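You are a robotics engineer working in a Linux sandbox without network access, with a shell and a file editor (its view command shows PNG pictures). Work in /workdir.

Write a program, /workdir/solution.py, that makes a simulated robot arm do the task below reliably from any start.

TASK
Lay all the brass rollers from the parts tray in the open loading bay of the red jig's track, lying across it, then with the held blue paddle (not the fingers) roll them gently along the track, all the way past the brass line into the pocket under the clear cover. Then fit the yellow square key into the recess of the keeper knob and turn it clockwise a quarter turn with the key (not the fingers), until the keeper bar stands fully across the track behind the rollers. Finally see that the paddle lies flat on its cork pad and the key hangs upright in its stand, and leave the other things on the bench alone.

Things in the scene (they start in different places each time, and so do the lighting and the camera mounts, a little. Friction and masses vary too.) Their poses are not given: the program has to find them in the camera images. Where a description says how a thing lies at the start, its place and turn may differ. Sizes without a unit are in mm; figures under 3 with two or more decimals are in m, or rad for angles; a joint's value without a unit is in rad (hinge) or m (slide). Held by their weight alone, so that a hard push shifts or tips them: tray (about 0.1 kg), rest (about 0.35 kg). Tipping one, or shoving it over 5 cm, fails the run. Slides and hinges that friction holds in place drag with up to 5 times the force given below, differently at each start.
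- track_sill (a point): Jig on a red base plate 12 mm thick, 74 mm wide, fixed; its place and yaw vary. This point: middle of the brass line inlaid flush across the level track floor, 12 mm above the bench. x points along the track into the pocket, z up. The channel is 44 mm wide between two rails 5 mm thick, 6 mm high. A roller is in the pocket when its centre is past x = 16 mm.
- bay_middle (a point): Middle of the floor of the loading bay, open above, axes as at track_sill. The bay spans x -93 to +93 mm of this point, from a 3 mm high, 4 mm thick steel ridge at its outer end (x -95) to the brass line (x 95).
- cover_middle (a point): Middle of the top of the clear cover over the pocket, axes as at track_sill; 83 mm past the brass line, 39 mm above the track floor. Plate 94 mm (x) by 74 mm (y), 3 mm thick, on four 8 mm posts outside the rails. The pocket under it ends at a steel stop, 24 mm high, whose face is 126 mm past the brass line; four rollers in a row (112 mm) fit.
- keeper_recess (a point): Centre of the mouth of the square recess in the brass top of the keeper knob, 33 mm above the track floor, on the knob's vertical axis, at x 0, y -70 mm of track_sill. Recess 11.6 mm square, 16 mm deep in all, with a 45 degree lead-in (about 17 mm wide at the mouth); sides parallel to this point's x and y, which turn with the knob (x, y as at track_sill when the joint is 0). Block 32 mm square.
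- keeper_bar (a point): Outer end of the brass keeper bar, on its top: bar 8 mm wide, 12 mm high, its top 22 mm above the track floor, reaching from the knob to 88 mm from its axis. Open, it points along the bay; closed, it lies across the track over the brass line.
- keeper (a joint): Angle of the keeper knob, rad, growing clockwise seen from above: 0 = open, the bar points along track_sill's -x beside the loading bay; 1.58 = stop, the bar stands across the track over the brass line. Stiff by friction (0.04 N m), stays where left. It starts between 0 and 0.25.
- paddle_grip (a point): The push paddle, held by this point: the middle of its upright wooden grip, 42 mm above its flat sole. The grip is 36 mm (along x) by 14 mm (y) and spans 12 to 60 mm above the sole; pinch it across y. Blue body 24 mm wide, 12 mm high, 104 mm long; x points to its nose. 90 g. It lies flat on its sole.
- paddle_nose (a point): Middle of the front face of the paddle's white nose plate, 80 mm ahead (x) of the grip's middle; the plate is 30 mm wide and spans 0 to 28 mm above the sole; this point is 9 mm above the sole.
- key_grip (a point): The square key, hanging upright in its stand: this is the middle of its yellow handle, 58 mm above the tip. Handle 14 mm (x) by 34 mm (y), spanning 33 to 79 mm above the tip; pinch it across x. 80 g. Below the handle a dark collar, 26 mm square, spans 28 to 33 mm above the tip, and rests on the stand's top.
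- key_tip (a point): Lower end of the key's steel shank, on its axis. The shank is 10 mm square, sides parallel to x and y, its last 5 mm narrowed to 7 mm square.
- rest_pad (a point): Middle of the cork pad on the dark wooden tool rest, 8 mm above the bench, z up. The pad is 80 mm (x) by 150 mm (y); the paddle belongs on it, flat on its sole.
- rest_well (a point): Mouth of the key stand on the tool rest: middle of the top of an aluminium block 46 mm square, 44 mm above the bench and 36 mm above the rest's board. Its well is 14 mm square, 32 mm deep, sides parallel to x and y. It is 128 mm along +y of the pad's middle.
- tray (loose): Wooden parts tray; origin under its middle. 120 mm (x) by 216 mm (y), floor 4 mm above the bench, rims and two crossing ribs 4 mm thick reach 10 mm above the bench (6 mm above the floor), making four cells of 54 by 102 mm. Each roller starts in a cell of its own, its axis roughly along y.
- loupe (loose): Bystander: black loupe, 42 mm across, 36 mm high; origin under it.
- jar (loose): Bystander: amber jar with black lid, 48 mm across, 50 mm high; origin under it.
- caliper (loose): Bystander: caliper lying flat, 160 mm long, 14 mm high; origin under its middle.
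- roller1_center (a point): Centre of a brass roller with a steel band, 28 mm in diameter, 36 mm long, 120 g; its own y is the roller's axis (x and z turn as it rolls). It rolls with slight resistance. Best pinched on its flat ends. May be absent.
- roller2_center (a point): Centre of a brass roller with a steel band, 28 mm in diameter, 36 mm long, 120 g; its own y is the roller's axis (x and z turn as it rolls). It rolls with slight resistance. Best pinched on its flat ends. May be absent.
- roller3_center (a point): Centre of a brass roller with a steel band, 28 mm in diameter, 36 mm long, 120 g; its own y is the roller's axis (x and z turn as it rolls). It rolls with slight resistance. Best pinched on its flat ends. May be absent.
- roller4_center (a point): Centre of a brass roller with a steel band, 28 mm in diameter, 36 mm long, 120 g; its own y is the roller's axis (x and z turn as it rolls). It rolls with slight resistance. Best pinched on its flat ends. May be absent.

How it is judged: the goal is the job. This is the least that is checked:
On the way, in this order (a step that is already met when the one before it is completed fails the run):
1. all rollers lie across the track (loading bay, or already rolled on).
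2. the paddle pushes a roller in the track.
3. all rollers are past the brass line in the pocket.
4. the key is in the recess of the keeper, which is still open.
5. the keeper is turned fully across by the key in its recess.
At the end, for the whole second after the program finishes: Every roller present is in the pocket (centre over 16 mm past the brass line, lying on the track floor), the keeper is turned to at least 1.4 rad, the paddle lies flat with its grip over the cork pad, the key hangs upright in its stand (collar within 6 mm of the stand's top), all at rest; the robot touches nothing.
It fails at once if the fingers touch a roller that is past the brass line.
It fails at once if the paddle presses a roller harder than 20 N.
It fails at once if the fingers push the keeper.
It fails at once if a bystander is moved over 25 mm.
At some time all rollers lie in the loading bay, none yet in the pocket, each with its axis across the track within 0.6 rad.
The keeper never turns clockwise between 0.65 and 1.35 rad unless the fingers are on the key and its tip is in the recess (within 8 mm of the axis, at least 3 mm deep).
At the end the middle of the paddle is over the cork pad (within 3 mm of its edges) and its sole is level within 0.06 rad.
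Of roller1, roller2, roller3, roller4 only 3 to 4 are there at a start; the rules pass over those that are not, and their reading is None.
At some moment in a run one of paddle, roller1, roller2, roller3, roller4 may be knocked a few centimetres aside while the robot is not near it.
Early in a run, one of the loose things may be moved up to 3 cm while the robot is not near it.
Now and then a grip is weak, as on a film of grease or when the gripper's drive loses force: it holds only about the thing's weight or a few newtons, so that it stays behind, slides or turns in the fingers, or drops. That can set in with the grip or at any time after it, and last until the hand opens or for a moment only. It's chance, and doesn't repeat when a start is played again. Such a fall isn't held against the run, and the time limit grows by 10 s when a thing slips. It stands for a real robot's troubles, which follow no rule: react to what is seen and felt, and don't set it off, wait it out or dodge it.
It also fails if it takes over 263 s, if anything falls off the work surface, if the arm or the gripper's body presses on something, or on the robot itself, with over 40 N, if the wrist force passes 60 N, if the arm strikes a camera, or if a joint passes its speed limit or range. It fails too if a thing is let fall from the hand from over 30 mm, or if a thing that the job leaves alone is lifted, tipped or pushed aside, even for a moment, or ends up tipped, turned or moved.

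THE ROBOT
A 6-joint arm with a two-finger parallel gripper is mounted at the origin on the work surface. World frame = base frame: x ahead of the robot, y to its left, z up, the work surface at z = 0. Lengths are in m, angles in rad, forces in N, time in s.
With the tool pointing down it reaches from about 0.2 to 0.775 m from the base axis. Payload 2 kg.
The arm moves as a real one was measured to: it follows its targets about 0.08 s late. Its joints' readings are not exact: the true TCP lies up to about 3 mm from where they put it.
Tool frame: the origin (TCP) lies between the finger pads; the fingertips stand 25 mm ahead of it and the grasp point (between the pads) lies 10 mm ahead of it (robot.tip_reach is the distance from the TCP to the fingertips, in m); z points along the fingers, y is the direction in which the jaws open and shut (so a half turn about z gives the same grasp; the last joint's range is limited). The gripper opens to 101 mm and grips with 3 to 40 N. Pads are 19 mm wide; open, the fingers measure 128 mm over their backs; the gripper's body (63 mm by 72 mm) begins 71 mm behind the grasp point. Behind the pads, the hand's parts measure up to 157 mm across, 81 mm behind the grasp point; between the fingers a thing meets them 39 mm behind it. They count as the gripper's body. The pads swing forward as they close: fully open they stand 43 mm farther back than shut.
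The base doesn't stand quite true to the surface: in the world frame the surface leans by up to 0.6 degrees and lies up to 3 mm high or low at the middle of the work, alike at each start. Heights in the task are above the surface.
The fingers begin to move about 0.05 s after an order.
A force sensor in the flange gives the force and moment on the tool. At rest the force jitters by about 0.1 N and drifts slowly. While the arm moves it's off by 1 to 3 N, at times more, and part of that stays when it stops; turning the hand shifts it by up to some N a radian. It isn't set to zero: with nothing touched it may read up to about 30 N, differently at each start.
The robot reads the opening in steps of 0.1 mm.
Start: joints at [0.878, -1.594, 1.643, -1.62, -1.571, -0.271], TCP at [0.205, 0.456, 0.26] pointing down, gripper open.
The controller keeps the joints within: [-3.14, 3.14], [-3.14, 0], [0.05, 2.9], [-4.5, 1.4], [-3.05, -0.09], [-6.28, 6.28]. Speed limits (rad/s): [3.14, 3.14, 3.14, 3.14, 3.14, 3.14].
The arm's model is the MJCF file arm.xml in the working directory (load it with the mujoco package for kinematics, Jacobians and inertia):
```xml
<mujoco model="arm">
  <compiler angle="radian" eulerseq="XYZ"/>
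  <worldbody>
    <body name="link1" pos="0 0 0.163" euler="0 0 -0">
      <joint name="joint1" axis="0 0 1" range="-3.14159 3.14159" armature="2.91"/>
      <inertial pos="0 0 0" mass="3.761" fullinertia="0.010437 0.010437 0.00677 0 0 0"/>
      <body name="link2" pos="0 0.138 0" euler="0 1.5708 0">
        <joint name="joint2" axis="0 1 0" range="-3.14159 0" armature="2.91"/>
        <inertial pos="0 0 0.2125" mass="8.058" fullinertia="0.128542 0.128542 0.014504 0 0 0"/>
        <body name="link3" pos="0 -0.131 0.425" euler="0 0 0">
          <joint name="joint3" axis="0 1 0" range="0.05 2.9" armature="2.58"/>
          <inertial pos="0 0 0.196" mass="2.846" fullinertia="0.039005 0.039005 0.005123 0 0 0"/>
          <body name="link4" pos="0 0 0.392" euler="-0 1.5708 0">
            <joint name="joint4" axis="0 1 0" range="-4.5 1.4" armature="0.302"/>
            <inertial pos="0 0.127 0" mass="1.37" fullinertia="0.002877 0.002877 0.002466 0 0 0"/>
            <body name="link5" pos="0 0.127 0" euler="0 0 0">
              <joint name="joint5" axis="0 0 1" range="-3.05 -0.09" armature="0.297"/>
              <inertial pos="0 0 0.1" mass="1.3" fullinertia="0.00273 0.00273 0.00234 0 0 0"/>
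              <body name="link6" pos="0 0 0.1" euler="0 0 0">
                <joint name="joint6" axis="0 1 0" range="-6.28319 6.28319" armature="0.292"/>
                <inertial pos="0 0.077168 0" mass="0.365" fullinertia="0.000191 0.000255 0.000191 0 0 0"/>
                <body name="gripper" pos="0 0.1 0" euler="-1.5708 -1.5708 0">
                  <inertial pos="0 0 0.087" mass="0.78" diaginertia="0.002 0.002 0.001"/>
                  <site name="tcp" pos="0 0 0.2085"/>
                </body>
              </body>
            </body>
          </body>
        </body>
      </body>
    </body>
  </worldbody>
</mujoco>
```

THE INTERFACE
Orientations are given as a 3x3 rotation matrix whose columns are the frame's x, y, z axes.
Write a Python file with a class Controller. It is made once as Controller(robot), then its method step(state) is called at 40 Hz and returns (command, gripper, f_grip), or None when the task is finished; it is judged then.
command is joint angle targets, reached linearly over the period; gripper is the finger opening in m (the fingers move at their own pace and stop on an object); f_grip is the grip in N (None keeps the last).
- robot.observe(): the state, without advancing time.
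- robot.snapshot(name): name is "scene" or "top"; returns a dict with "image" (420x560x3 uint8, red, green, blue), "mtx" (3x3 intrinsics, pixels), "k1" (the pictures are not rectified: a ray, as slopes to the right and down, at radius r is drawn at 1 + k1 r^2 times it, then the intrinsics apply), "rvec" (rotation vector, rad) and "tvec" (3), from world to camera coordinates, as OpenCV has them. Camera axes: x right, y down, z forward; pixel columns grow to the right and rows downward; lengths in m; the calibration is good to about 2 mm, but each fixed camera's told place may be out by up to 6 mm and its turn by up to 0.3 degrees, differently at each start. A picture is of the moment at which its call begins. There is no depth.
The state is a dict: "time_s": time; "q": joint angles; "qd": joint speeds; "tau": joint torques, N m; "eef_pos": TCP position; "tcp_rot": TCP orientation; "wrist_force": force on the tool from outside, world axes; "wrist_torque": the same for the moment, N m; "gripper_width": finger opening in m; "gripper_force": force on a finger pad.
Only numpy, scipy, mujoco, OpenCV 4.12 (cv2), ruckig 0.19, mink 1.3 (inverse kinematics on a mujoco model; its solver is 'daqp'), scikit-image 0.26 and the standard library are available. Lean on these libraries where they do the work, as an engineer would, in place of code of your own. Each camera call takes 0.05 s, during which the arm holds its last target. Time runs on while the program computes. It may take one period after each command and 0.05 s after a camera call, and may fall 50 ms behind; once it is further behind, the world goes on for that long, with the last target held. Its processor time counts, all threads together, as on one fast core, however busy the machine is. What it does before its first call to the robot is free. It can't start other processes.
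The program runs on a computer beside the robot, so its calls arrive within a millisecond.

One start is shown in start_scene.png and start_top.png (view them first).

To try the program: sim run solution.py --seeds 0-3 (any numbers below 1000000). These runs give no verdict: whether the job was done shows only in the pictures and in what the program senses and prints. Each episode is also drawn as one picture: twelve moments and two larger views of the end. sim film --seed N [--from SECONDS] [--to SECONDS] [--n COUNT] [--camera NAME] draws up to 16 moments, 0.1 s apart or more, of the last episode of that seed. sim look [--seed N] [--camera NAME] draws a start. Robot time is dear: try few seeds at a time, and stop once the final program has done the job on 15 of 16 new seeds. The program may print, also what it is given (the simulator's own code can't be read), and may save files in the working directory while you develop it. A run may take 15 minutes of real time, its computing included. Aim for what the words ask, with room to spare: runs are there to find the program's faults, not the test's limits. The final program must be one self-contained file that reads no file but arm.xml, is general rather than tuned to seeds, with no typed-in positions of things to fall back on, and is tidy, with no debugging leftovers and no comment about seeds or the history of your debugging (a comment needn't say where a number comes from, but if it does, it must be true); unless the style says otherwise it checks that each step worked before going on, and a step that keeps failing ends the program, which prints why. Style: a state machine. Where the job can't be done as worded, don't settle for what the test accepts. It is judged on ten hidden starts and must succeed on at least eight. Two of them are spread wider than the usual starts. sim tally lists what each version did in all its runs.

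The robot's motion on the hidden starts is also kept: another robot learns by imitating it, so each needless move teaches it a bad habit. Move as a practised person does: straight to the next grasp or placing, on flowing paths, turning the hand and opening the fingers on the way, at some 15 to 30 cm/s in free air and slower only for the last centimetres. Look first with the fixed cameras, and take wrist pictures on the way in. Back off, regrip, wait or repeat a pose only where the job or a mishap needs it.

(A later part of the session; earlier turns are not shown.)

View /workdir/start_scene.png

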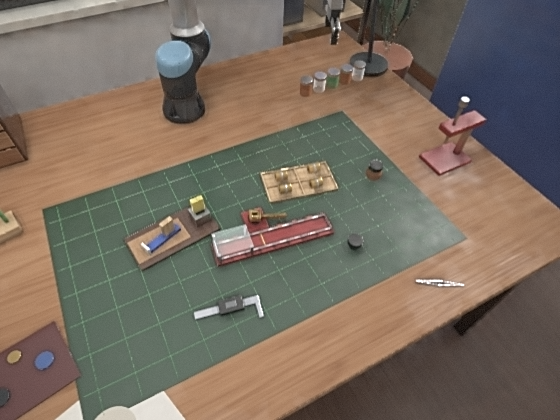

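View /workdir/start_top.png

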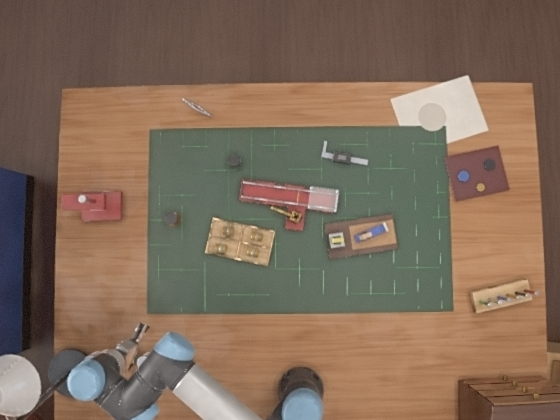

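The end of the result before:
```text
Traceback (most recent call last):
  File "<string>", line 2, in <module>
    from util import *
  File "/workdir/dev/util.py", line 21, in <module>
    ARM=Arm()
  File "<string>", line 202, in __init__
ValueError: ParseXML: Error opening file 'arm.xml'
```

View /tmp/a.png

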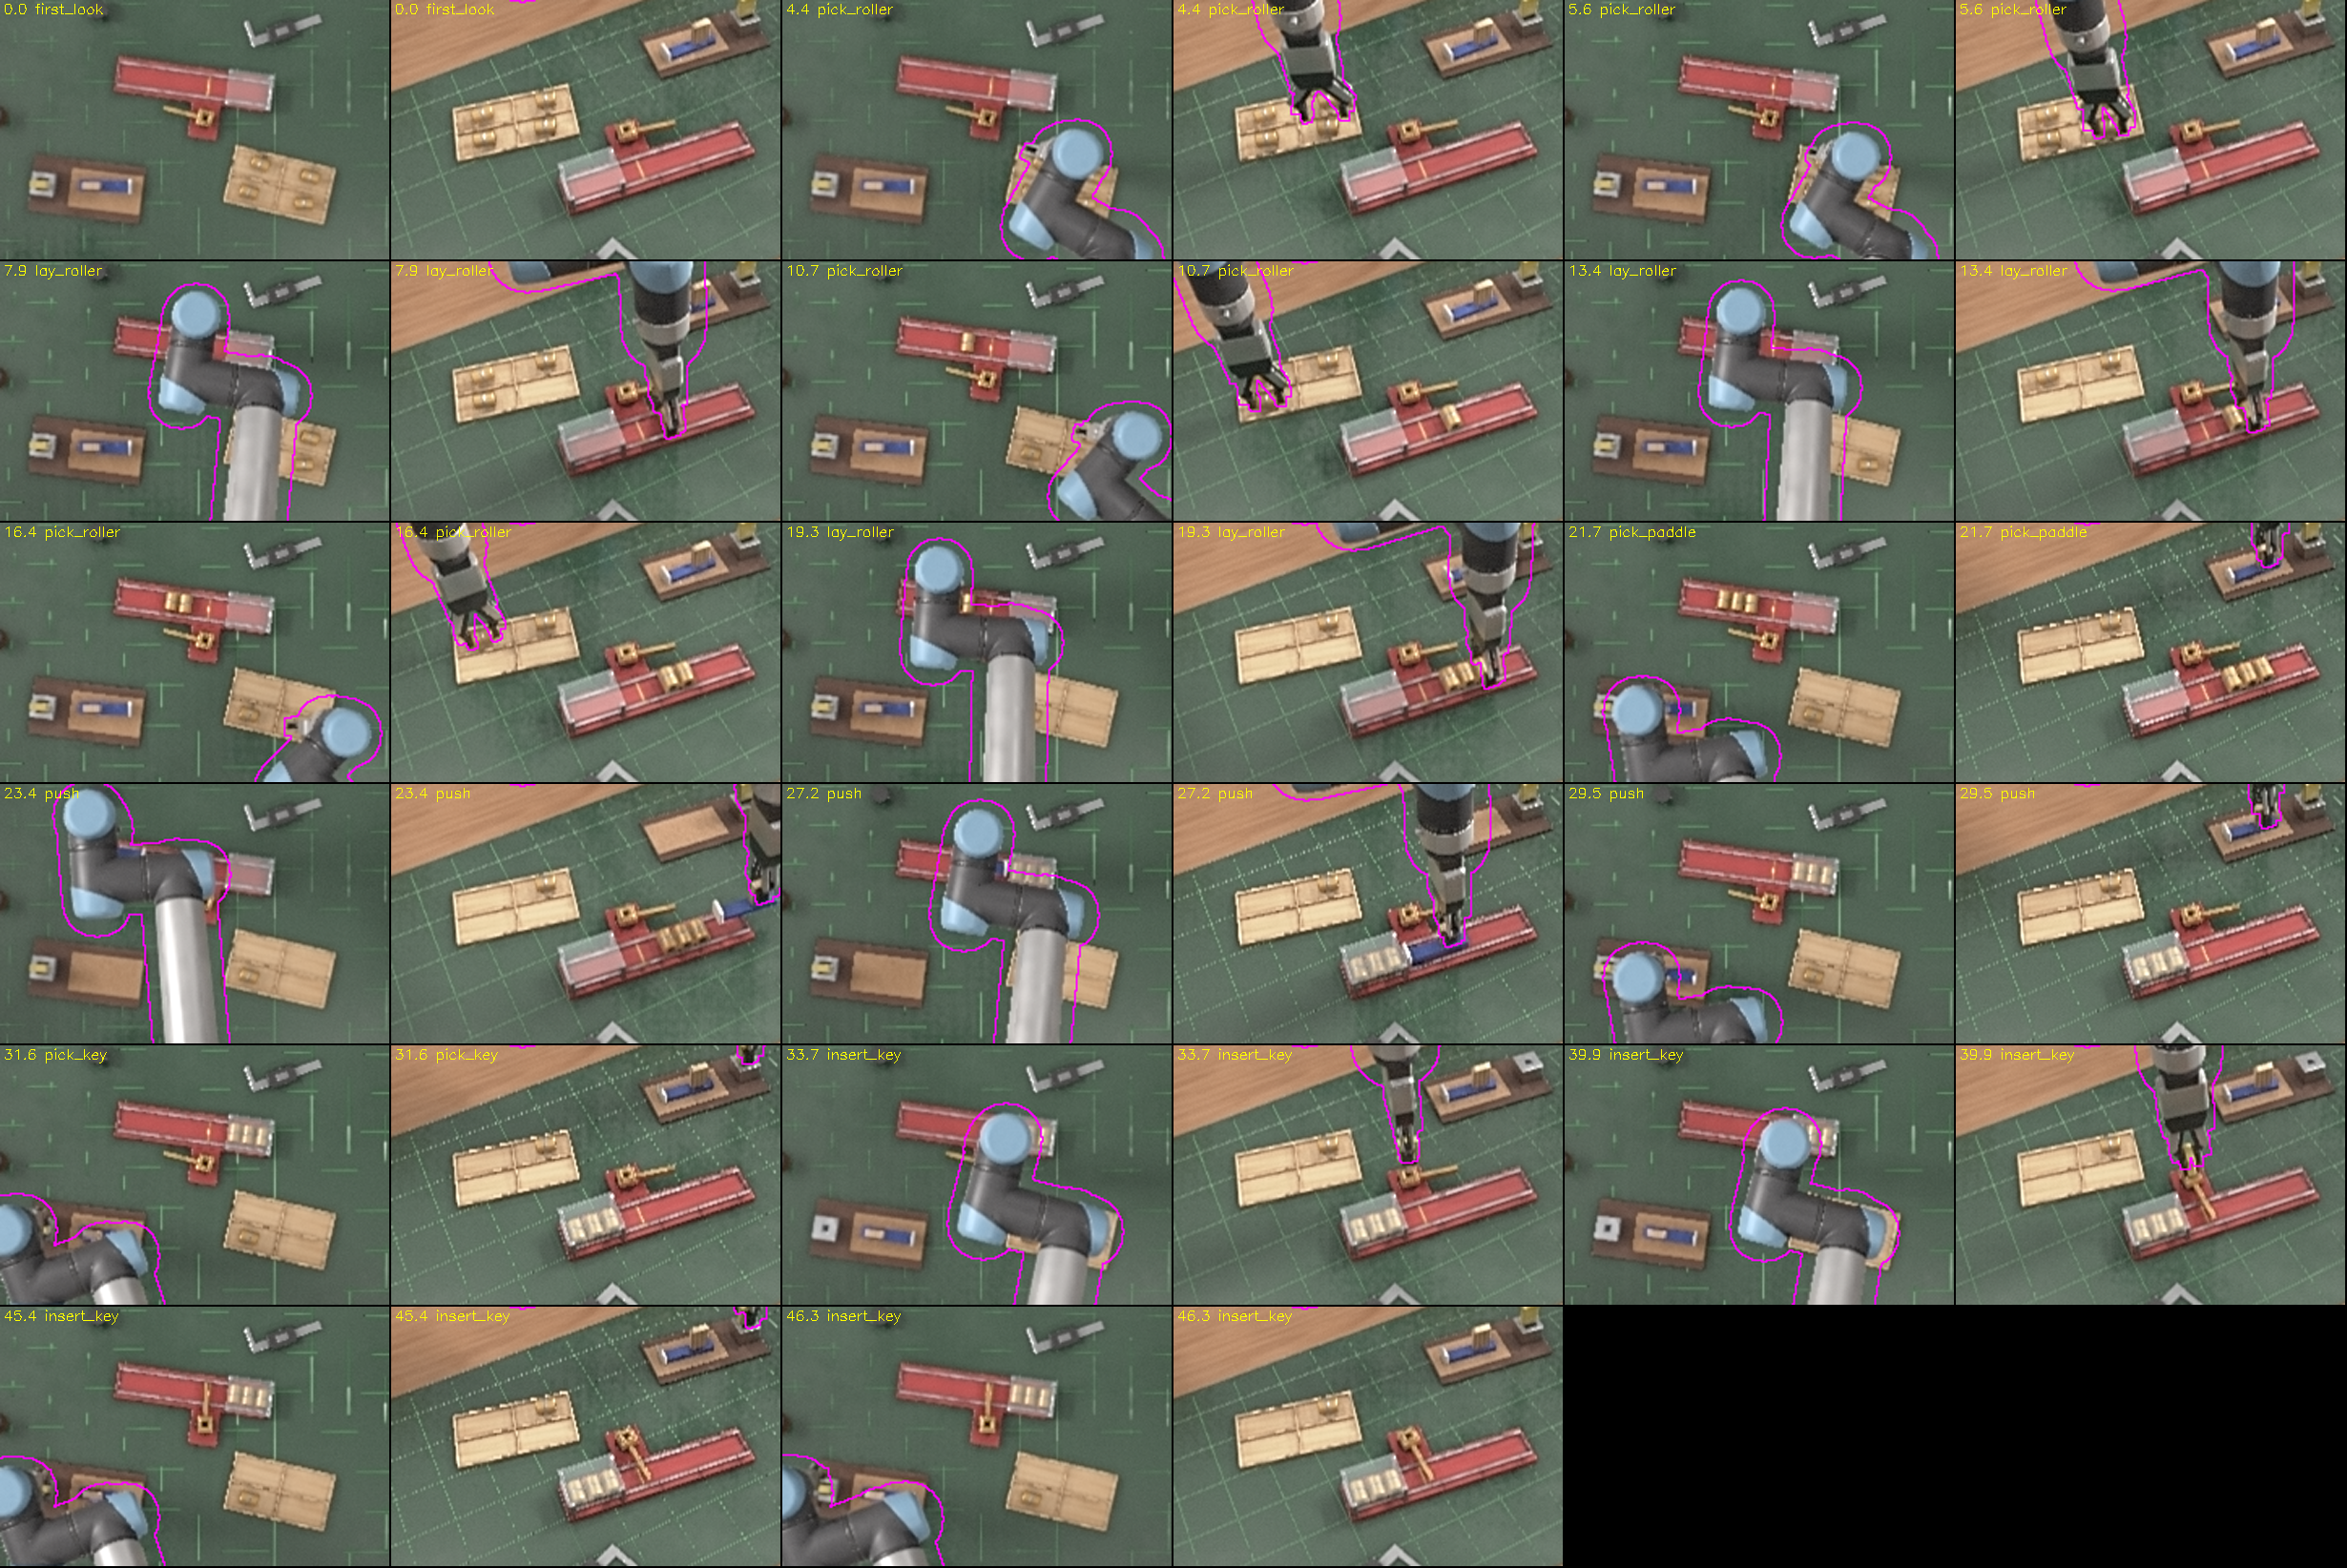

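```bash
cd /workdir; export PYTHONPATH=dev OMP_NUM_THREADS=1 OPENBLAS_NUM_THREADS=1;  python -c "
from util import *
R=load(runs()[0]);trace(R,34,40,4);print();R=load(runs()[1]);trace(R,26.8,33,4);trace(R,4.9,6,2)
for f in runs():
  R=load(f);print(R['cal']*1e3)
  for n,P,uv in R['caps']: print(n,P,cam_of(R,n).project(P)-uv)
  for L in R['looks']: print(apply(L['bel']['jig'],[0,-.07,0])[:2]*1e3,end='')
"
```

```text
Traceback (most recent call last):
  File "<string>", line 2, in <module>
    from util import *
  File "/workdir/dev/util.py", line 1, in <module>
    import pickle,glob,cv2,numpy as np,time,sys
ModuleNotFoundError: No module named 'cv2'
```

```bash
cd /workdir; cat > dev/py <<'E'
#!/bin/sh
cd /workdir; OMP_NUM_THREADS=1 OPENBLAS_NUM_THREADS=1 PYTHONPATH=/workdir/dev:$PYTHONPATH exec python "$@"
E
chmod +x dev/py; dev/py -c "
from util import *
R=load(runs()[0]);trace(R,34,40,4);print();R=load(runs()[1]);trace(R,26.8,33,4);trace(R,4.9,6,2)
for f in runs():
  R=load(f);print(R['cal']*1e3)
  for n,P,uv in R['caps']: print(n,P,cam_of(R,n).project(P)-uv)
  for L in R['looks']: print(apply(L['bel']['jig'],[0,-.07,0])[:2]*1e3 if L['t'] else '',end='')
"
```

```text
34.05 insert_key [581.91 -12.37 120.03] [-1.81  0.  ] [ 0.1  -0.03  4.17] [0. 0. 0. 0. 0. 0.] 12.8 43.9
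34.15 insert_key [581.87 -12.35 115.49] [-1.81  0.  ] [ 0.03 -0.01  4.18] [-0.86 -0.04 -0.28  0.01 -0.01  0.01] 12.8 43.9
34.25 insert_key [581.85 -12.35 114.13] [-1.81  0.  ] [-0.05  0.01  1.34] [ 0.08 -0.74 -1.04  0.01 -0.01  0.01] 12.8 43.9
34.35 insert_key [581.85 -12.35 114.13] [-1.81  0.  ] [-0.13  0.03 -0.09] [-0.39 -0.02 -0.71  0.01 -0.    0.01] 12.8 43.9
34.45 insert_key [581.85 -12.35 112.78] [-1.81  0.  ] [-0.03  0.01  1.17] [-0.17 -0.13 -0.64  0.01  0.    0.  ] 12.8 43.9
34.55 insert_key [581.85 -12.35 110.98] [-1.81  0.  ] [-0.02  0.01  1.63] [-0.79  0.2  -0.92  0.01  0.    0.01] 12.8 43.9
34.65 insert_key [581.8  -12.35 109.52] [-1.81  0.  ] [-0.08  0.04  1.36] [-4.69  0.78  7.97  0.3   1.4   0.  ] 12.8 45.4
34.75 insert_key [581.55 -12.35 110.31] [-1.81  0.  ] [0.26 0.01 0.19] [-6.14  1.23 12.61  0.45  2.01  0.  ] 12.8 46.2
34.85 insert_key [581.41 -12.35 109.81] [-1.81  0.  ] [0.18 0.04 0.9 ] [-4.36  0.67  7.69  0.34  1.24  0.01] 12.8 45.4
34.95 insert_key [581.26 -12.35 109.45] [-1.81  0.  ] [0.27 0.02 1.07] [-4.74  0.98  4.64  0.47  1.57  0.01] 12.8 44.6
35.05 insert_key [581.18 -12.35 107.65] [-1.81  0.  ] [-0.19  0.11  1.49] [-3.04  0.04 -0.22  0.2   0.76  0.01] 12.8 44.2
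35.15 insert_key [581.08 -12.35 106.17] [-1.81  0.  ] [-0.16  0.09  1.34] [-6.08  0.68  7.17  0.44  1.88  0.01] 12.8 45.2
35.25 insert_key [580.72 -12.35 106.85] [-1.81  0.  ] [0.08 0.1  0.03] [-8.14  1.72 13.7   0.61  2.86  0.01] 12.8 46.2
35.35 insert_key [580.52 -12.35 106.29] [-1.81  0.  ] [0.   0.13 0.8 ] [-4.84  1.05  6.53  0.49  1.7   0.01] 12.8 45.3
35.45 insert_key [580.31 -12.35 106.35] [-1.81  0.  ] [0.14 0.09 0.52] [-6.28  1.17 12.33  0.56  2.14  0.01] 12.8 45.9
35.55 insert_key [580.14 -12.35 106.28] [-1.81  0.  ] [0.16 0.08 0.66] [-4.67  0.91  8.43  0.46  1.52  0.01] 12.8 45.5
35.65 insert_key [580.01 -12.35 106.11] [-1.81  0.  ] [0.18 0.06 0.71] [-4.51  1.11 11.07  0.48  1.62  0.01] 12.8 45.8
35.75 insert_key [579.89 -12.35 106.16] [-1.81  0.  ] [0.22 0.06 0.65] [-3.95  1.02  9.84  0.45  1.43  0.01] 12.8 45.7
35.85 insert_key [579.81 -12.35 106.04] [-1.81  0.  ] [0.21 0.05 0.74] [-3.55  0.93 10.28  0.44  1.35  0.01] 12.8 45.7
35.95 insert_key [579.74 -12.35 106.05] [-1.81  0.  ] [0.24 0.04 0.7 ] [-3.41  0.83 10.06  0.44  1.33  0.  ] 12.8 45.8
36.05 insert_key [579.68 -12.35 105.99] [-1.81  0.  ] [0.25 0.03 0.74] [-3.52  0.84 10.09  0.42  1.27  0.01] 12.8 45.7
36.15 insert_key [579.62 -12.35 105.97] [-1.81  0.  ] [0.27 0.03 0.74] [-3.32  1.07 10.34  0.42  1.22  0.  ] 12.8 45.8
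36.25 insert_key [579.56 -12.35 105.93] [-1.81  0.  ] [0.27 0.03 0.76] [-3.15  1.16 10.21  0.39  1.18  0.01] 12.8 45.8
36.35 insert_key [579.5  -12.35 105.92] [-1.81  0.  ] [0.3  0.02 0.76] [-3.31  1.03 10.49  0.4   1.15  0.01] 12.8 45.8
36.45 insert_key [579.46 -12.35 104.79] [-1.81  0.  ] [-0.08  0.04  1.35] [-2.67 -0.54 -0.49  0.02  0.74  0.  ] 12.8 44.2
36.55 insert_key [579.46 -12.35 102.99] [-1.81  0.  ] [-0.21  0.03  1.58] [-1.86 -0.36 -0.17  0.01  0.61  0.01] 12.8 44.1
36.65 insert_key [579.46 -12.35 101.19] [-1.81  0.  ] [-0.23  0.    1.55] [-2.27 -0.8  -0.12 -0.03  0.6   0.01] 12.8 44.1
36.75 insert_key [579.46 -12.35  99.39] [-1.81  0.  ] [-0.23 -0.02  1.54] [-2.07 -0.5  -0.02 -0.08  0.62 -0.  ] 12.8 44.2
36.85 insert_key [579.46 -12.35  98.49] [-1.81  0.  ] [-0.25 -0.02  0.64] [-1.88 -0.28 -0.4  -0.14  0.61  0.01] 12.8 44.2
36.95 insert_key [579.46 -12.35  98.49] [-1.82  0.  ] [-0.27 -0.04 -0.15] [-2.18 -0.54 -0.16 -0.15  0.61  0.01] 12.8 44.1
37.05 insert_key [579.46 -12.35  98.49] [-1.88  0.  ] [-0.29 -0.03 -0.19] [-2.09  0.27 -0.24 -0.1   0.74  0.02] 12.8 44.2
37.15 insert_key [579.46 -12.35  98.49] [-1.97  0.  ] [-0.38 -0.02 -0.24] [-2.64 -0.63 -0.84 -0.14  1.14  0.03] 12.8 44.1
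37.25 insert_key [579.41 -12.35  98.49] [-2.08  0.  ] [-0.57 -0.05 -0.3 ] [-6.36 -0.05  1.65 -0.28  2.23  0.04] 12.8 44.4
37.35 insert_key [579.25 -12.35  98.49] [-2.19  0.  ] [-0.66 -0.08 -0.31] [-8.25  1.    3.98 -0.28  2.9   0.19] 12.8 44.6
37.45 insert_key [579.01 -12.35  98.49] [-2.3  0. ] [-0.64 -0.   -0.32] [-8.88  0.26  3.09 -0.08  2.97  0.2 ] 12.8 44.6
37.55 insert_key [578.8  -12.35  98.49] [-2.41  0.  ] [-0.65  0.08 -0.31] [-8.64  1.13  3.8   0.12  2.96  0.21] 12.8 44.6
37.65 insert_key [578.65 -12.35  98.49] [-2.52  0.  ] [-0.7   0.18 -0.31] [-7.28  1.92  4.01  0.37  2.99  0.19] 12.8 44.6
37.75 insert_key [578.45 -12.34  98.49] [-2.63  0.  ] [-0.68  0.29 -0.32] [-7.12  2.89  3.17  0.65  3.02  0.18] 12.8 44.6
37.85 insert_key [578.33 -12.3   98.49] [-2.74  0.  ] [-0.72  0.37 -0.32] [-6.51  3.24  4.71  0.94  3.01  0.18] 12.8 44.6
37.95 insert_key [578.13 -12.22  98.49] [-2.85  0.  ] [-0.67  0.46 -0.32] [-7.99  4.24  5.15  1.19  2.97  0.18] 12.8 44.6
38.05 insert_key [578.01 -12.09  98.49] [-2.96  0.  ] [-0.68  0.53 -0.32] [-6.42  4.88  4.    1.41  2.84  0.17] 12.8 44.6
38.15 insert_key [577.92 -11.92  98.49] [-3.06  0.  ] [-0.69  0.6  -0.31] [-6.16  6.21  3.7   1.65  2.76  0.18] 12.8 44.6
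38.25 insert_key [577.83 -11.72  98.49] [-3.13  0.  ] [-0.66  0.58 -0.32] [-6.79  5.16  4.62  1.67  2.68  0.16] 12.8 44.7
38.35 insert_key [577.75 -11.53  98.49] [-3.19  0.  ] [-0.63  0.58 -0.31] [-5.36  5.81  3.38  1.62  2.46  0.15] 12.8 44.7
38.45 insert_key [577.74 -11.37  98.49] [-3.23  0.  ] [-0.66  0.59 -0.31] [-4.32  5.04  2.32  1.53  2.33  0.15] 12.8 44.6
38.55 insert_key [577.74 -11.19  98.49] [-3.26  0.  ] [-0.65  0.53 -0.32] [-4.44  5.65  2.09  1.46  2.26  0.14] 12.8 44.6
38.65 insert_key [577.74 -11.01  98.49] [-3.29  0.  ] [-0.64  0.49 -0.31] [-4.2   5.46  1.84  1.3   2.21  0.14] 12.8 44.6
38.75 insert_key [577.74 -10.88  98.49] [-3.31  0.  ] [-0.63  0.45 -0.3 ] [-4.4   4.82  1.74  1.18  2.17  0.14] 12.8 44.5
38.85 insert_key [577.74 -10.74  98.49] [-3.34  0.  ] [-0.61  0.42 -0.3 ] [-4.07  4.07  1.65  1.06  2.13  0.14] 12.8 44.5
38.95 insert_key [577.74 -10.66  98.49] [-3.36  0.  ] [-0.6   0.43 -0.3 ] [-3.34  3.56  1.45  0.98  2.1   0.13] 12.8 44.5
39.05 insert_key [577.74 -10.58  98.49] [-3.39  0.  ] [-0.6   0.42 -0.3 ] [-3.83  3.41  1.44  0.96  2.08  0.14] 12.8 44.5
39.15 insert_key [577.74 -10.5   98.49] [-3.41  0.  ] [-0.59  0.4  -0.3 ] [-3.57  3.88  1.05  0.93  2.06  0.14] 12.8 44.5
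39.25 insert_key [577.74 -10.44  98.49] [-3.44  0.  ] [-0.58  0.41 -0.3 ] [-3.93  3.32  1.42  0.91  2.03  0.14] 12.8 44.4
39.35 insert_key [577.74 -10.41  98.49] [-3.46  0.  ] [-0.58  0.43 -0.3 ] [-3.06  2.79  1.45  0.92  1.99  0.14] 12.8 44.4
39.45 insert_key [577.74 -10.39  98.49] [-3.47  0.  ] [-0.57  0.46 -0.3 ] [-2.9   3.25  1.12  0.95  1.98  0.12] 12.8 44.4
39.55 insert_key [577.74 -10.39  98.49] [-3.44  0.  ] [-0.57  0.48 -0.3 ] [-2.87  3.21  0.38  0.95  1.96  0.09] 12.8 44.4
39.65 insert_key [577.74 -10.39  98.49] [-3.38  0.  ] [-0.55  0.44 -0.29] [-2.76  2.84  1.62  0.82  1.93  0.  ] 12.8 44.4
39.75 insert_key [577.74 -10.39  98.49] [-3.36  0.  ] [-0.55  0.36 -0.28] [-3.1   2.86  1.25  0.64  1.89 -0.01] 12.8 44.4
39.85 insert_key [577.74 -10.39  98.49] [-3.36  0.  ] [-0.53  0.31 -0.27] [-3.25  3.26  0.44  0.54  1.85 -0.01] 12.8 44.3

26.80 insert_key [611.57 -18.77 126.13] [-1.61  0.  ] [-0.33 -0.02  0.85] [0. 0. 0. 0. 0. 0.] 13.1 34.4
27.00 insert_key [611.57 -18.77 125.83] [-1.61  0.  ] [-0.06 -0.01  0.2 ] [-0.13  0.16  0.96  0.02  0.02 -0.  ] 13.1 34.4
27.10 insert_key [611.57 -18.78 122.52] [-1.61  0.  ] [ 0.02 -0.01  2.96] [-0.15  0.41  1.05  0.03  0.01 -0.  ] 13.1 34.4
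27.20 insert_key [611.58 -18.79 117.54] [-1.61  0.  ] [-0.01  0.02  4.52] [-0.9   0.13  0.29  0.03  0.02 -0.01] 13.1 34.4
27.30 insert_key [611.58 -18.79 114.38] [-1.61  0.  ] [-0.06  0.01  2.9 ] [-1.11  0.55 -0.02  0.03  0.01 -0.01] 13.1 34.4
27.40 insert_key [611.58 -18.79 114.13] [-1.61  0.  ] [-0.15  0.03  0.23] [-0.29  0.58  0.13  0.03  0.03 -0.  ] 13.1 34.4
27.50 insert_key [611.58 -18.79 113.68] [-1.61  0.  ] [-0.09  0.02  0.31] [-0.78  0.61  0.13  0.03  0.01 -0.  ] 13.1 34.4
27.60 insert_key [611.58 -18.79 111.88] [-1.61  0.  ] [-0.   -0.    1.55] [-0.33  0.13  0.19  0.03  0.01 -0.01] 13.1 34.4
27.70 insert_key [611.58 -18.79 110.08] [-1.61  0.  ] [-0.04  0.01  1.63] [-0.26 -0.64  0.58  0.02  0.01  0.  ] 13.1 34.4
27.80 insert_key [611.58 -18.79 108.28] [-1.61  0.  ] [-0.05  0.02  1.6 ] [-0.67 -0.01  0.75  0.02  0.02  0.  ] 13.1 34.4
27.90 insert_key [611.58 -18.83 106.73] [-1.61  0.  ] [ 0.06 -0.27  1.66] [-1.14 -1.97  1.2  -0.82  0.36  0.02] 13.1 34.5
28.00 insert_key [611.58 -18.88 104.93] [-1.61  0.  ] [-0.06 -0.29  1.66] [-0.71 -2.19  1.38 -0.77  0.22  0.  ] 13.1 34.5
28.10 insert_key [611.47 -18.96 104.81] [-1.61  0.  ] [ 0.14 -0.52  0.7 ] [-6.41 -2.93 14.68 -1.08  2.13  0.03] 13.1 36.2
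28.20 insert_key [611.32 -19.03 104.98] [-1.61  0.  ] [ 0.17 -0.5   0.62] [-4.39 -2.6   9.36 -0.98  1.42  0.01] 13.1 35.6
28.30 insert_key [611.24 -19.1  104.67] [-1.61  0.  ] [ 0.18 -0.47  0.87] [-4.57 -2.33 11.36 -0.89  1.45  0.02] 13.1 35.8
28.40 insert_key [611.14 -19.16 104.81] [-1.61  0.  ] [ 0.22 -0.49  0.68] [-4.14 -2.3  11.38 -0.85  1.41  0.02] 13.1 35.8
28.50 insert_key [611.09 -19.2  104.65] [-1.61  0.  ] [ 0.21 -0.46  0.85] [-3.66 -2.1  10.34 -0.84  1.27  0.02] 13.1 35.8
28.60 insert_key [611.03 -19.24 104.6 ] [-1.61  0.  ] [ 0.19 -0.48  0.78] [-4.01 -2.37 11.34 -0.91  1.42  0.02] 13.1 35.9
28.70 insert_key [610.97 -19.29 104.56] [-1.61  0.  ] [ 0.21 -0.48  0.79] [-3.92 -2.01 10.9  -0.89  1.35  0.02] 13.1 35.8
28.80 insert_key [610.92 -19.33 104.5 ] [-1.61  0.  ] [ 0.2  -0.49  0.8 ] [-3.9  -2.12 11.27 -0.89  1.34  0.02] 13.1 35.8
28.90 insert_key [610.86 -19.37 104.45] [-1.61  0.  ] [ 0.21 -0.5   0.79] [-3.63 -2.08 11.21 -0.9   1.36  0.02] 13.1 35.8
29.00 insert_key [610.81 -19.41 104.41] [-1.61  0.  ] [ 0.21 -0.49  0.8 ] [-3.6  -1.98 11.1  -0.89  1.33  0.02] 13.1 35.8
29.10 insert_key [610.76 -19.44 104.37] [-1.61  0.  ] [ 0.22 -0.5   0.8 ] [-3.69 -1.97 11.5  -0.87  1.35  0.01] 13.1 35.8
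29.20 insert_key [610.71 -19.47 104.39] [-1.61  0.  ] [ 0.25 -0.49  0.79] [-3.58 -1.83 11.1  -0.83  1.26  0.02] 13.1 35.9
29.30 insert_key [610.68 -19.49 104.33] [-1.61  0.  ] [ 0.25 -0.49  0.84] [-3.18 -1.69 11.22 -0.8   1.17  0.02] 13.1 35.9
29.40 insert_key [610.65 -19.51 104.35] [-1.61  0.  ] [ 0.27 -0.49  0.8 ] [-3.52 -1.59 11.26 -0.82  1.23  0.02] 13.1 36.0
29.50 insert_key [610.62 -19.52 104.33] [-1.61  0.  ] [ 0.25 -0.49  0.8 ] [-3.26 -1.73 11.07 -0.81  1.16  0.02] 13.1 35.9
29.60 insert_key [610.61 -19.54 104.3 ] [-1.61  0.  ] [ 0.25 -0.49  0.83] [-3.08 -1.73 11.29 -0.79  1.15  0.02] 13.1 35.9
29.70 insert_key [610.6  -19.55 104.31] [-1.61  0.  ] [ 0.26 -0.48  0.82] [-2.88 -1.7  11.23 -0.78  1.14  0.01] 13.1 36.0
29.80 insert_key [610.59 -19.55 104.35] [-1.61  0.  ] [ 0.25 -0.48  0.77] [-3.18 -1.58 11.36 -0.76  1.1   0.02] 13.1 35.9
29.90 insert_key [610.59 -19.55 104.3 ] [-1.61  0.  ] [ 0.25 -0.49  0.85] [-2.87 -1.45 10.88 -0.76  1.05  0.02] 13.1 35.9
30.00 insert_key [610.59 -19.55 104.3 ] [-1.61  0.  ] [ 0.26 -0.49  0.83] [-2.91 -1.69 11.64 -0.75  1.11  0.01] 13.1 35.9
30.10 insert_key [610.59 -19.55 104.3 ] [-1.65  0.  ] [ 0.24 -0.49  0.83] [-3.55 -1.88 11.85 -0.76  1.3   0.02] 13.1 35.9
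30.20 insert_key [610.59 -19.55 104.3 ] [-1.72  0.  ] [ 0.1  -0.52  0.77] [-5.59 -2.44 12.29 -0.88  1.85  0.04] 13.1 35.9
30.30 insert_key [610.52 -19.55 104.3 ] [-1.83  0.  ] [-0.01 -0.56  0.76] [-8.09 -2.87 14.24 -0.91  2.73  0.07] 13.1 36.0
30.40 insert_key [610.29 -19.55 104.3 ] [-1.94  0.  ] [-0.09 -0.57  0.77] [-11.21  -2.94  17.6   -0.9    3.74   0.07] 13.1 36.2
30.50 insert_key [609.95 -19.55 104.3 ] [-2.05  0.  ] [-0.14 -0.56  0.79] [-13.33  -1.85  17.24  -0.79   4.51   0.08] 13.1 36.3
30.60 insert_key [609.5  -19.55 104.3 ] [-2.16  0.  ] [-0.18 -0.52  0.81] [-14.17  -1.65  20.04  -0.65   4.99   0.07] 13.1 36.5
30.70 insert_key [608.98 -19.55 104.3 ] [-2.27  0.  ] [-0.2  -0.45  0.8 ] [-14.69  -0.23  21.06  -0.47   5.27   0.07] 13.1 36.6
30.80 insert_key [608.45 -19.55 104.3 ] [-2.38  0.  ] [-0.2  -0.34  0.79] [-15.29   0.56  20.95  -0.17   5.32   0.05] 13.1 36.7
30.90 insert_key [607.91 -19.55 104.3 ] [-2.49  0.  ] [-0.19 -0.19  0.78] [-14.8    1.33  19.96   0.22   5.2    0.04] 13.1 36.7
31.00 insert_key [607.41 -19.5  104.3 ] [-2.6  0. ] [-0.17 -0.07  0.78] [-13.66   3.03  19.45   0.62   4.92   0.02] 13.1 36.7
31.10 insert_key [606.99 -19.41 104.3 ] [-2.71  0.  ] [-0.18  0.07  0.74] [-12.95   3.29  18.55   0.97   4.54   0.01] 13.1 36.6
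31.20 insert_key [606.58 -19.23 104.3 ] [-2.82  0.  ] [-0.11  0.13  0.73] [-12.86   5.69  18.59   1.26   4.15  -0.01] 13.1 36.6
31.30 insert_key [606.24 -18.99 104.3 ] [-2.91  0.  ] [-0.07  0.22  0.72] [-10.42   5.46  16.81   1.41   3.62  -0.02] 13.1 36.5
31.40 insert_key [606.02 -18.75 104.3 ] [-2.99  0.  ] [-0.07  0.21  0.71] [-9.79  6.2  15.87  1.4   3.17 -0.03] 13.1 36.4
31.50 insert_key [605.86 -18.51 104.3 ] [-3.04  0.  ] [-0.04  0.17  0.71] [-8.48  5.73 15.08  1.29  2.82 -0.03] 13.1 36.4
31.60 insert_key [605.73 -18.29 104.3 ] [-3.08  0.  ] [-0.01  0.15  0.72] [-8.17  4.73 14.8   1.16  2.57 -0.03] 13.1 36.3
31.70 insert_key [605.63 -18.08 104.3 ] [-3.12  0.  ] [0.   0.13 0.71] [-7.3   5.05 13.91  1.1   2.37 -0.03] 13.1 36.3
31.80 insert_key [605.57 -17.92 104.3 ] [-3.14  0.  ] [0.01 0.13 0.71] [-7.26  4.32 13.3   1.01  2.23 -0.03] 13.1 36.3
31.90 insert_key [605.53 -17.74 104.3 ] [-3.17  0.  ] [0.   0.09 0.69] [-6.39  4.94 12.5   0.97  2.13 -0.03] 13.1 36.2
32.00 insert_key [605.51 -17.55 104.3 ] [-3.19  0.  ] [-0.01  0.06  0.69] [-6.19  4.74 12.69  0.92  2.07 -0.03] 13.1 36.2
32.10 insert_key [605.47 -17.36 104.3 ] [-3.22  0.  ] [-0.01  0.07  0.65] [-6.91  4.21 12.3   0.94  2.05 -0.02] 13.1 36.2
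32.20 insert_key [605.43 -17.19 104.3 ] [-3.24  0.  ] [-0.    0.08  0.64] [-6.82  4.9  11.69  0.94  2.02 -0.03] 13.1 36.1
32.30 insert_key [605.4  -17.01 104.3 ] [-3.27  0.  ] [-0.01  0.09  0.62] [-6.77  4.47 12.13  0.91  1.98 -0.02] 13.1 36.1
32.40 insert_key [605.35 -16.87 104.3 ] [-3.29  0.  ] [0.02 0.1  0.63] [-6.83  3.94 11.96  0.89  1.93 -0.01] 13.1 36.1
32.50 insert_key [605.32 -16.73 104.3 ] [-3.32  0.  ] [-0.    0.11  0.62] [-6.24  3.85 11.48  0.93  1.87 -0.02] 13.1 36.1
32.60 insert_key [605.31 -16.65 104.3 ] [-3.33  0.  ] [0.01 0.2  0.63] [-5.78  3.64 11.85  0.97  1.84 -0.01] 13.1 36.1
32.70 insert_key [605.31 -16.65 104.3 ] [-3.3  0. ] [-0.01  0.25  0.62] [-5.76  4.16 12.16  0.87  1.82 -0.02] 13.1 36.0
32.80 insert_key [605.31 -16.65 104.3 ] [-3.24  0.  ] [0.01 0.11 0.63] [-6.06  2.92 11.75  0.38  1.74 -0.04] 13.1 36.0
32.90 insert_key [605.31 -16.65 104.3 ] [-3.21  0.  ] [ 0.   -0.05  0.62] [-5.05  1.96 10.83  0.09  1.71 -0.05] 13.1 35.9
33.00 insert_key [605.31 -16.65 104.3 ] [-3.21  0.  ] [-0.02 -0.1   0.57] [-5.63  2.21 10.86  0.05  1.7  -0.04] 13.1 35.9
4.94 pick_roller [ 490.23 -114.19   43.62] [-0.3  0. ] [-0.1   0.05  4.62] [0. 0. 0. 0. 0. 0.] 54.0 0.0
4.99 pick_roller [ 490.23 -114.19   41.12] [-0.3  0. ] [-0.04  0.01  4.63] [-0.2   0.17  0.01  0.01 -0.01 -0.  ] 54.0 0.0
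5.04 pick_roller [ 490.23 -114.19   38.62] [-0.3  0. ] [-0.01 -0.    4.67] [ 1.17  0.17  0.25  0.01 -0.01 -0.  ] 54.0 0.0
5.09 pick_roller [ 490.23 -114.19   36.24] [-0.3  0. ] [ 0.   -0.01  4.58] [ 1.08 -0.35  0.82  0.01 -0.02  0.01] 54.0 0.0
5.14 pick_roller [ 490.23 -114.19   34.56] [-0.3  0. ] [-0.   -0.    3.78] [ 0.85  0.24  0.61  0.   -0.02  0.01] 54.0 0.0
5.19 pick_roller [ 490.23 -114.19   33.88] [-0.3  0. ] [ 0.02 -0.02  2.3 ] [ 0.75  0.61  0.53  0.02 -0.02  0.01] 54.0 0.0
5.24 pick_roller [ 490.23 -114.19   33.81] [-0.3  0. ] [-0.08  0.04  0.81] [ 0.85  0.46  0.28  0.02 -0.    0.01] 54.0 0.0
5.29 pick_roller [ 490.23 -114.19   33.81] [-0.3  0. ] [-0.11  0.06  0.12] [ 0.74  0.68 -0.07  0.01 -0.    0.  ] 54.0 0.0
5.34 pick_roller [ 490.23 -114.19   33.81] [-0.3  0. ] [-0.06  0.03 -0.04] [ 0.49  0.61  0.32  0.02 -0.01  0.01] 54.0 0.0
5.39 pick_roller [ 490.23 -114.19   33.81] [-0.3  0. ] [-0.03  0.02 -0.04] [ 0.58  0.45  0.28  0.   -0.02  0.01] 49.0 0.0
5.44 pick_roller [ 490.23 -114.19   33.81] [-0.3  0. ] [-0.01  0.01 -0.02] [ 0.74  0.49  0.44  0.01 -0.02  0.  ] 42.6 0.0
5.49 pick_roller [ 490.23 -114.19   33.81] [-0.3  0. ] [ 0.01  0.04 -0.01] [ 0.92  0.74  0.14  0.09 -0.04 -0.  ] 36.3 0.0
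5.64 lay_roller [ 490.23 -114.19   33.88] [-0.3  0. ] [ 0.14 -0.08  0.09] [ 1.02  0.44  2.31  0.   -0.01  0.01] 35.5 18.0
5.69 lay_roller [ 490.23 -114.19   34.62] [-0.3  0. ] [ 0.13 -0.08 -0.63] [ 1.03  0.45  1.71 -0.03 -0.07  0.01] 35.5 18.0
5.74 lay_roller [ 490.23 -114.19   36.92] [-0.3  0. ] [ 0.   -0.   -2.78] [ 0.98  0.74 -1.02  0.02 -0.02  0.01] 35.4 18.6
5.79 lay_roller [ 490.23 -114.19   41.29] [-0.3  0. ] [-0.19  0.1  -6.22] [ 1.13  0.36 -1.9   0.01 -0.02  0.01] 35.4 18.6
5.84 lay_roller [ 490.25 -114.18   47.64] [-0.3  0. ] [-0.32  0.15 -9.98] [-0.1  -0.31 -2.06  0.01  0.    0.  ] 35.4 18.6
5.89 lay_roller [ 491.   -113.61   57.15] [-0.31  0.  ] [ -1.11  -0.36 -14.99] [-0.05  1.26 -2.15  0.   -0.01  0.01] 35.4 18.6
5.94 lay_roller [ 493.19 -111.96   66.79] [-0.32  0.  ] [ -3.13  -1.83 -17.64] [ 0.62  0.57 -2.15 -0.04  0.09  0.01] 35.4 18.7
5.99 lay_roller [ 497.19 -108.95   75.81] [-0.35  0.  ] [ -5.89  -4.11 -17.67] [-1.19  0.18 -1.39 -0.08  0.13  0.01] 35.4 18.6
[ -3.61  -3.62  -3.83  -0.2   -9.14  -4.38  -4.21   3.93  -4.47   1.63 -11.03   0.92  -2.9   -5.94  -0.07  -2.72  -6.11  -4.7   -3.44  -3.88  -1.79]
top [0.2  0.45 0.61] [-0.13 -0.15]
top [ 0.5  -0.13  0.42] [-0.09 -0.05]
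scene [ 0.5  -0.13  0.42] [-0.2   0.34]
top [ 0.49 -0.13  0.38] [-0.14  0.06]
scene [ 0.49 -0.13  0.38] [-0.35  0.62]
top [0.66 0.02 0.39] [0.02 0.35]
scene [0.66 0.02 0.39] [0.51 0.23]
top [ 0.46 -0.23  0.38] [0.03 0.1 ]
scene [ 0.46 -0.23  0.38] [-0.48  0.54]
top [0.66 0.06 0.39] [0.03 0.32]
scene [0.66 0.06 0.39] [0.39 0.05]
top [ 0.41 -0.22  0.38] [0.3  0.22]
scene [ 0.41 -0.22  0.38] [-0.47  0.69]
top [0.66 0.09 0.39] [0.04 0.38]
scene [0.66 0.09 0.39] [ 0.19 -0.07]
top [0.44 0.22 0.41] [-0.12 -0.11]
scene [0.44 0.22 0.41] [0.58 0.59]
top [0.43 0.22 0.41] [-0.09  0.01]
scene [0.43 0.22 0.41] [0.59 0.66]
top [0.44 0.32 0.43] [0.07 0.05]
top [ 0.58 -0.01  0.48] [ 0.   -0.31]
scene [ 0.58 -0.01  0.48] [ 0.23 -0.17]
top [0.44 0.32 0.43] [0.14 0.03]
[582.23  -9.89][580.53 -11.04][580.55 -11.43][580.96 -11.63][581.14 -11.94][581.25 -11.98][581.26 -12.22][581.19 -12.23][581.69 -12.29][581.69 -12.29][581.69 -12.29][582.01 -12.38][581.98 -12.4 ][581.85 -12.35][581.85 -12.35][581.82 -12.38][ -6.    -1.44  -3.71   1.54  -5.76  -4.07  -6.56   0.61  -4.37   2.29 -10.37  -0.51   3.82  -0.78   0.97   3.72  -1.08  -5.63   3.27   1.45  -2.31]
top [0.2  0.45 0.61] [-0.34 -0.06]
top [ 0.49 -0.11  0.42] [0.06 0.05]
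scene [ 0.49 -0.11  0.42] [-0.44  0.62]
top [ 0.49 -0.11  0.38] [0.01 0.07]
scene [ 0.49 -0.11  0.38] [-0.56  0.64]
top [0.68 0.03 0.39] [-0.02  0.38]
scene [0.68 0.03 0.39] [0.12 0.12]
top [ 0.48 -0.21  0.38] [-0.02  0.16]
scene [ 0.48 -0.21  0.38] [-0.48  0.9 ]
top [0.68 0.06 0.39] [-0.03  0.41]
scene [0.68 0.06 0.39] [0.41 0.08]
top [0.44 0.13 0.41] [-0.07 -0.23]
scene [0.44 0.13 0.41] [0.38 0.27]
top [0.44 0.13 0.41] [ 0.04 -0.14]
scene [0.44 0.13 0.41] [0.42 0.26]
top [0.44 0.23 0.43] [0.16 0.09]
scene [0.44 0.23 0.43] [0.42 0.19]
top [ 0.61 -0.02  0.48] [-0.09 -0.02]
scene [ 0.61 -0.02  0.48] [-0.02 -0.11]
top [0.44 0.23 0.43] [0.19 0.08]
scene [0.44 0.23 0.43] [0.41 0.25]
[610.91 -16.38][609.82 -18.06][610.07 -18.44][610.41 -18.64][610.61 -18.7 ][610.67 -18.68][611.17 -18.69][611.17 -18.69][611.17 -18.69][611.47 -18.7 ][611.57 -18.77][611.58 -18.79][611.58 -18.79][611.64 -18.86]
```

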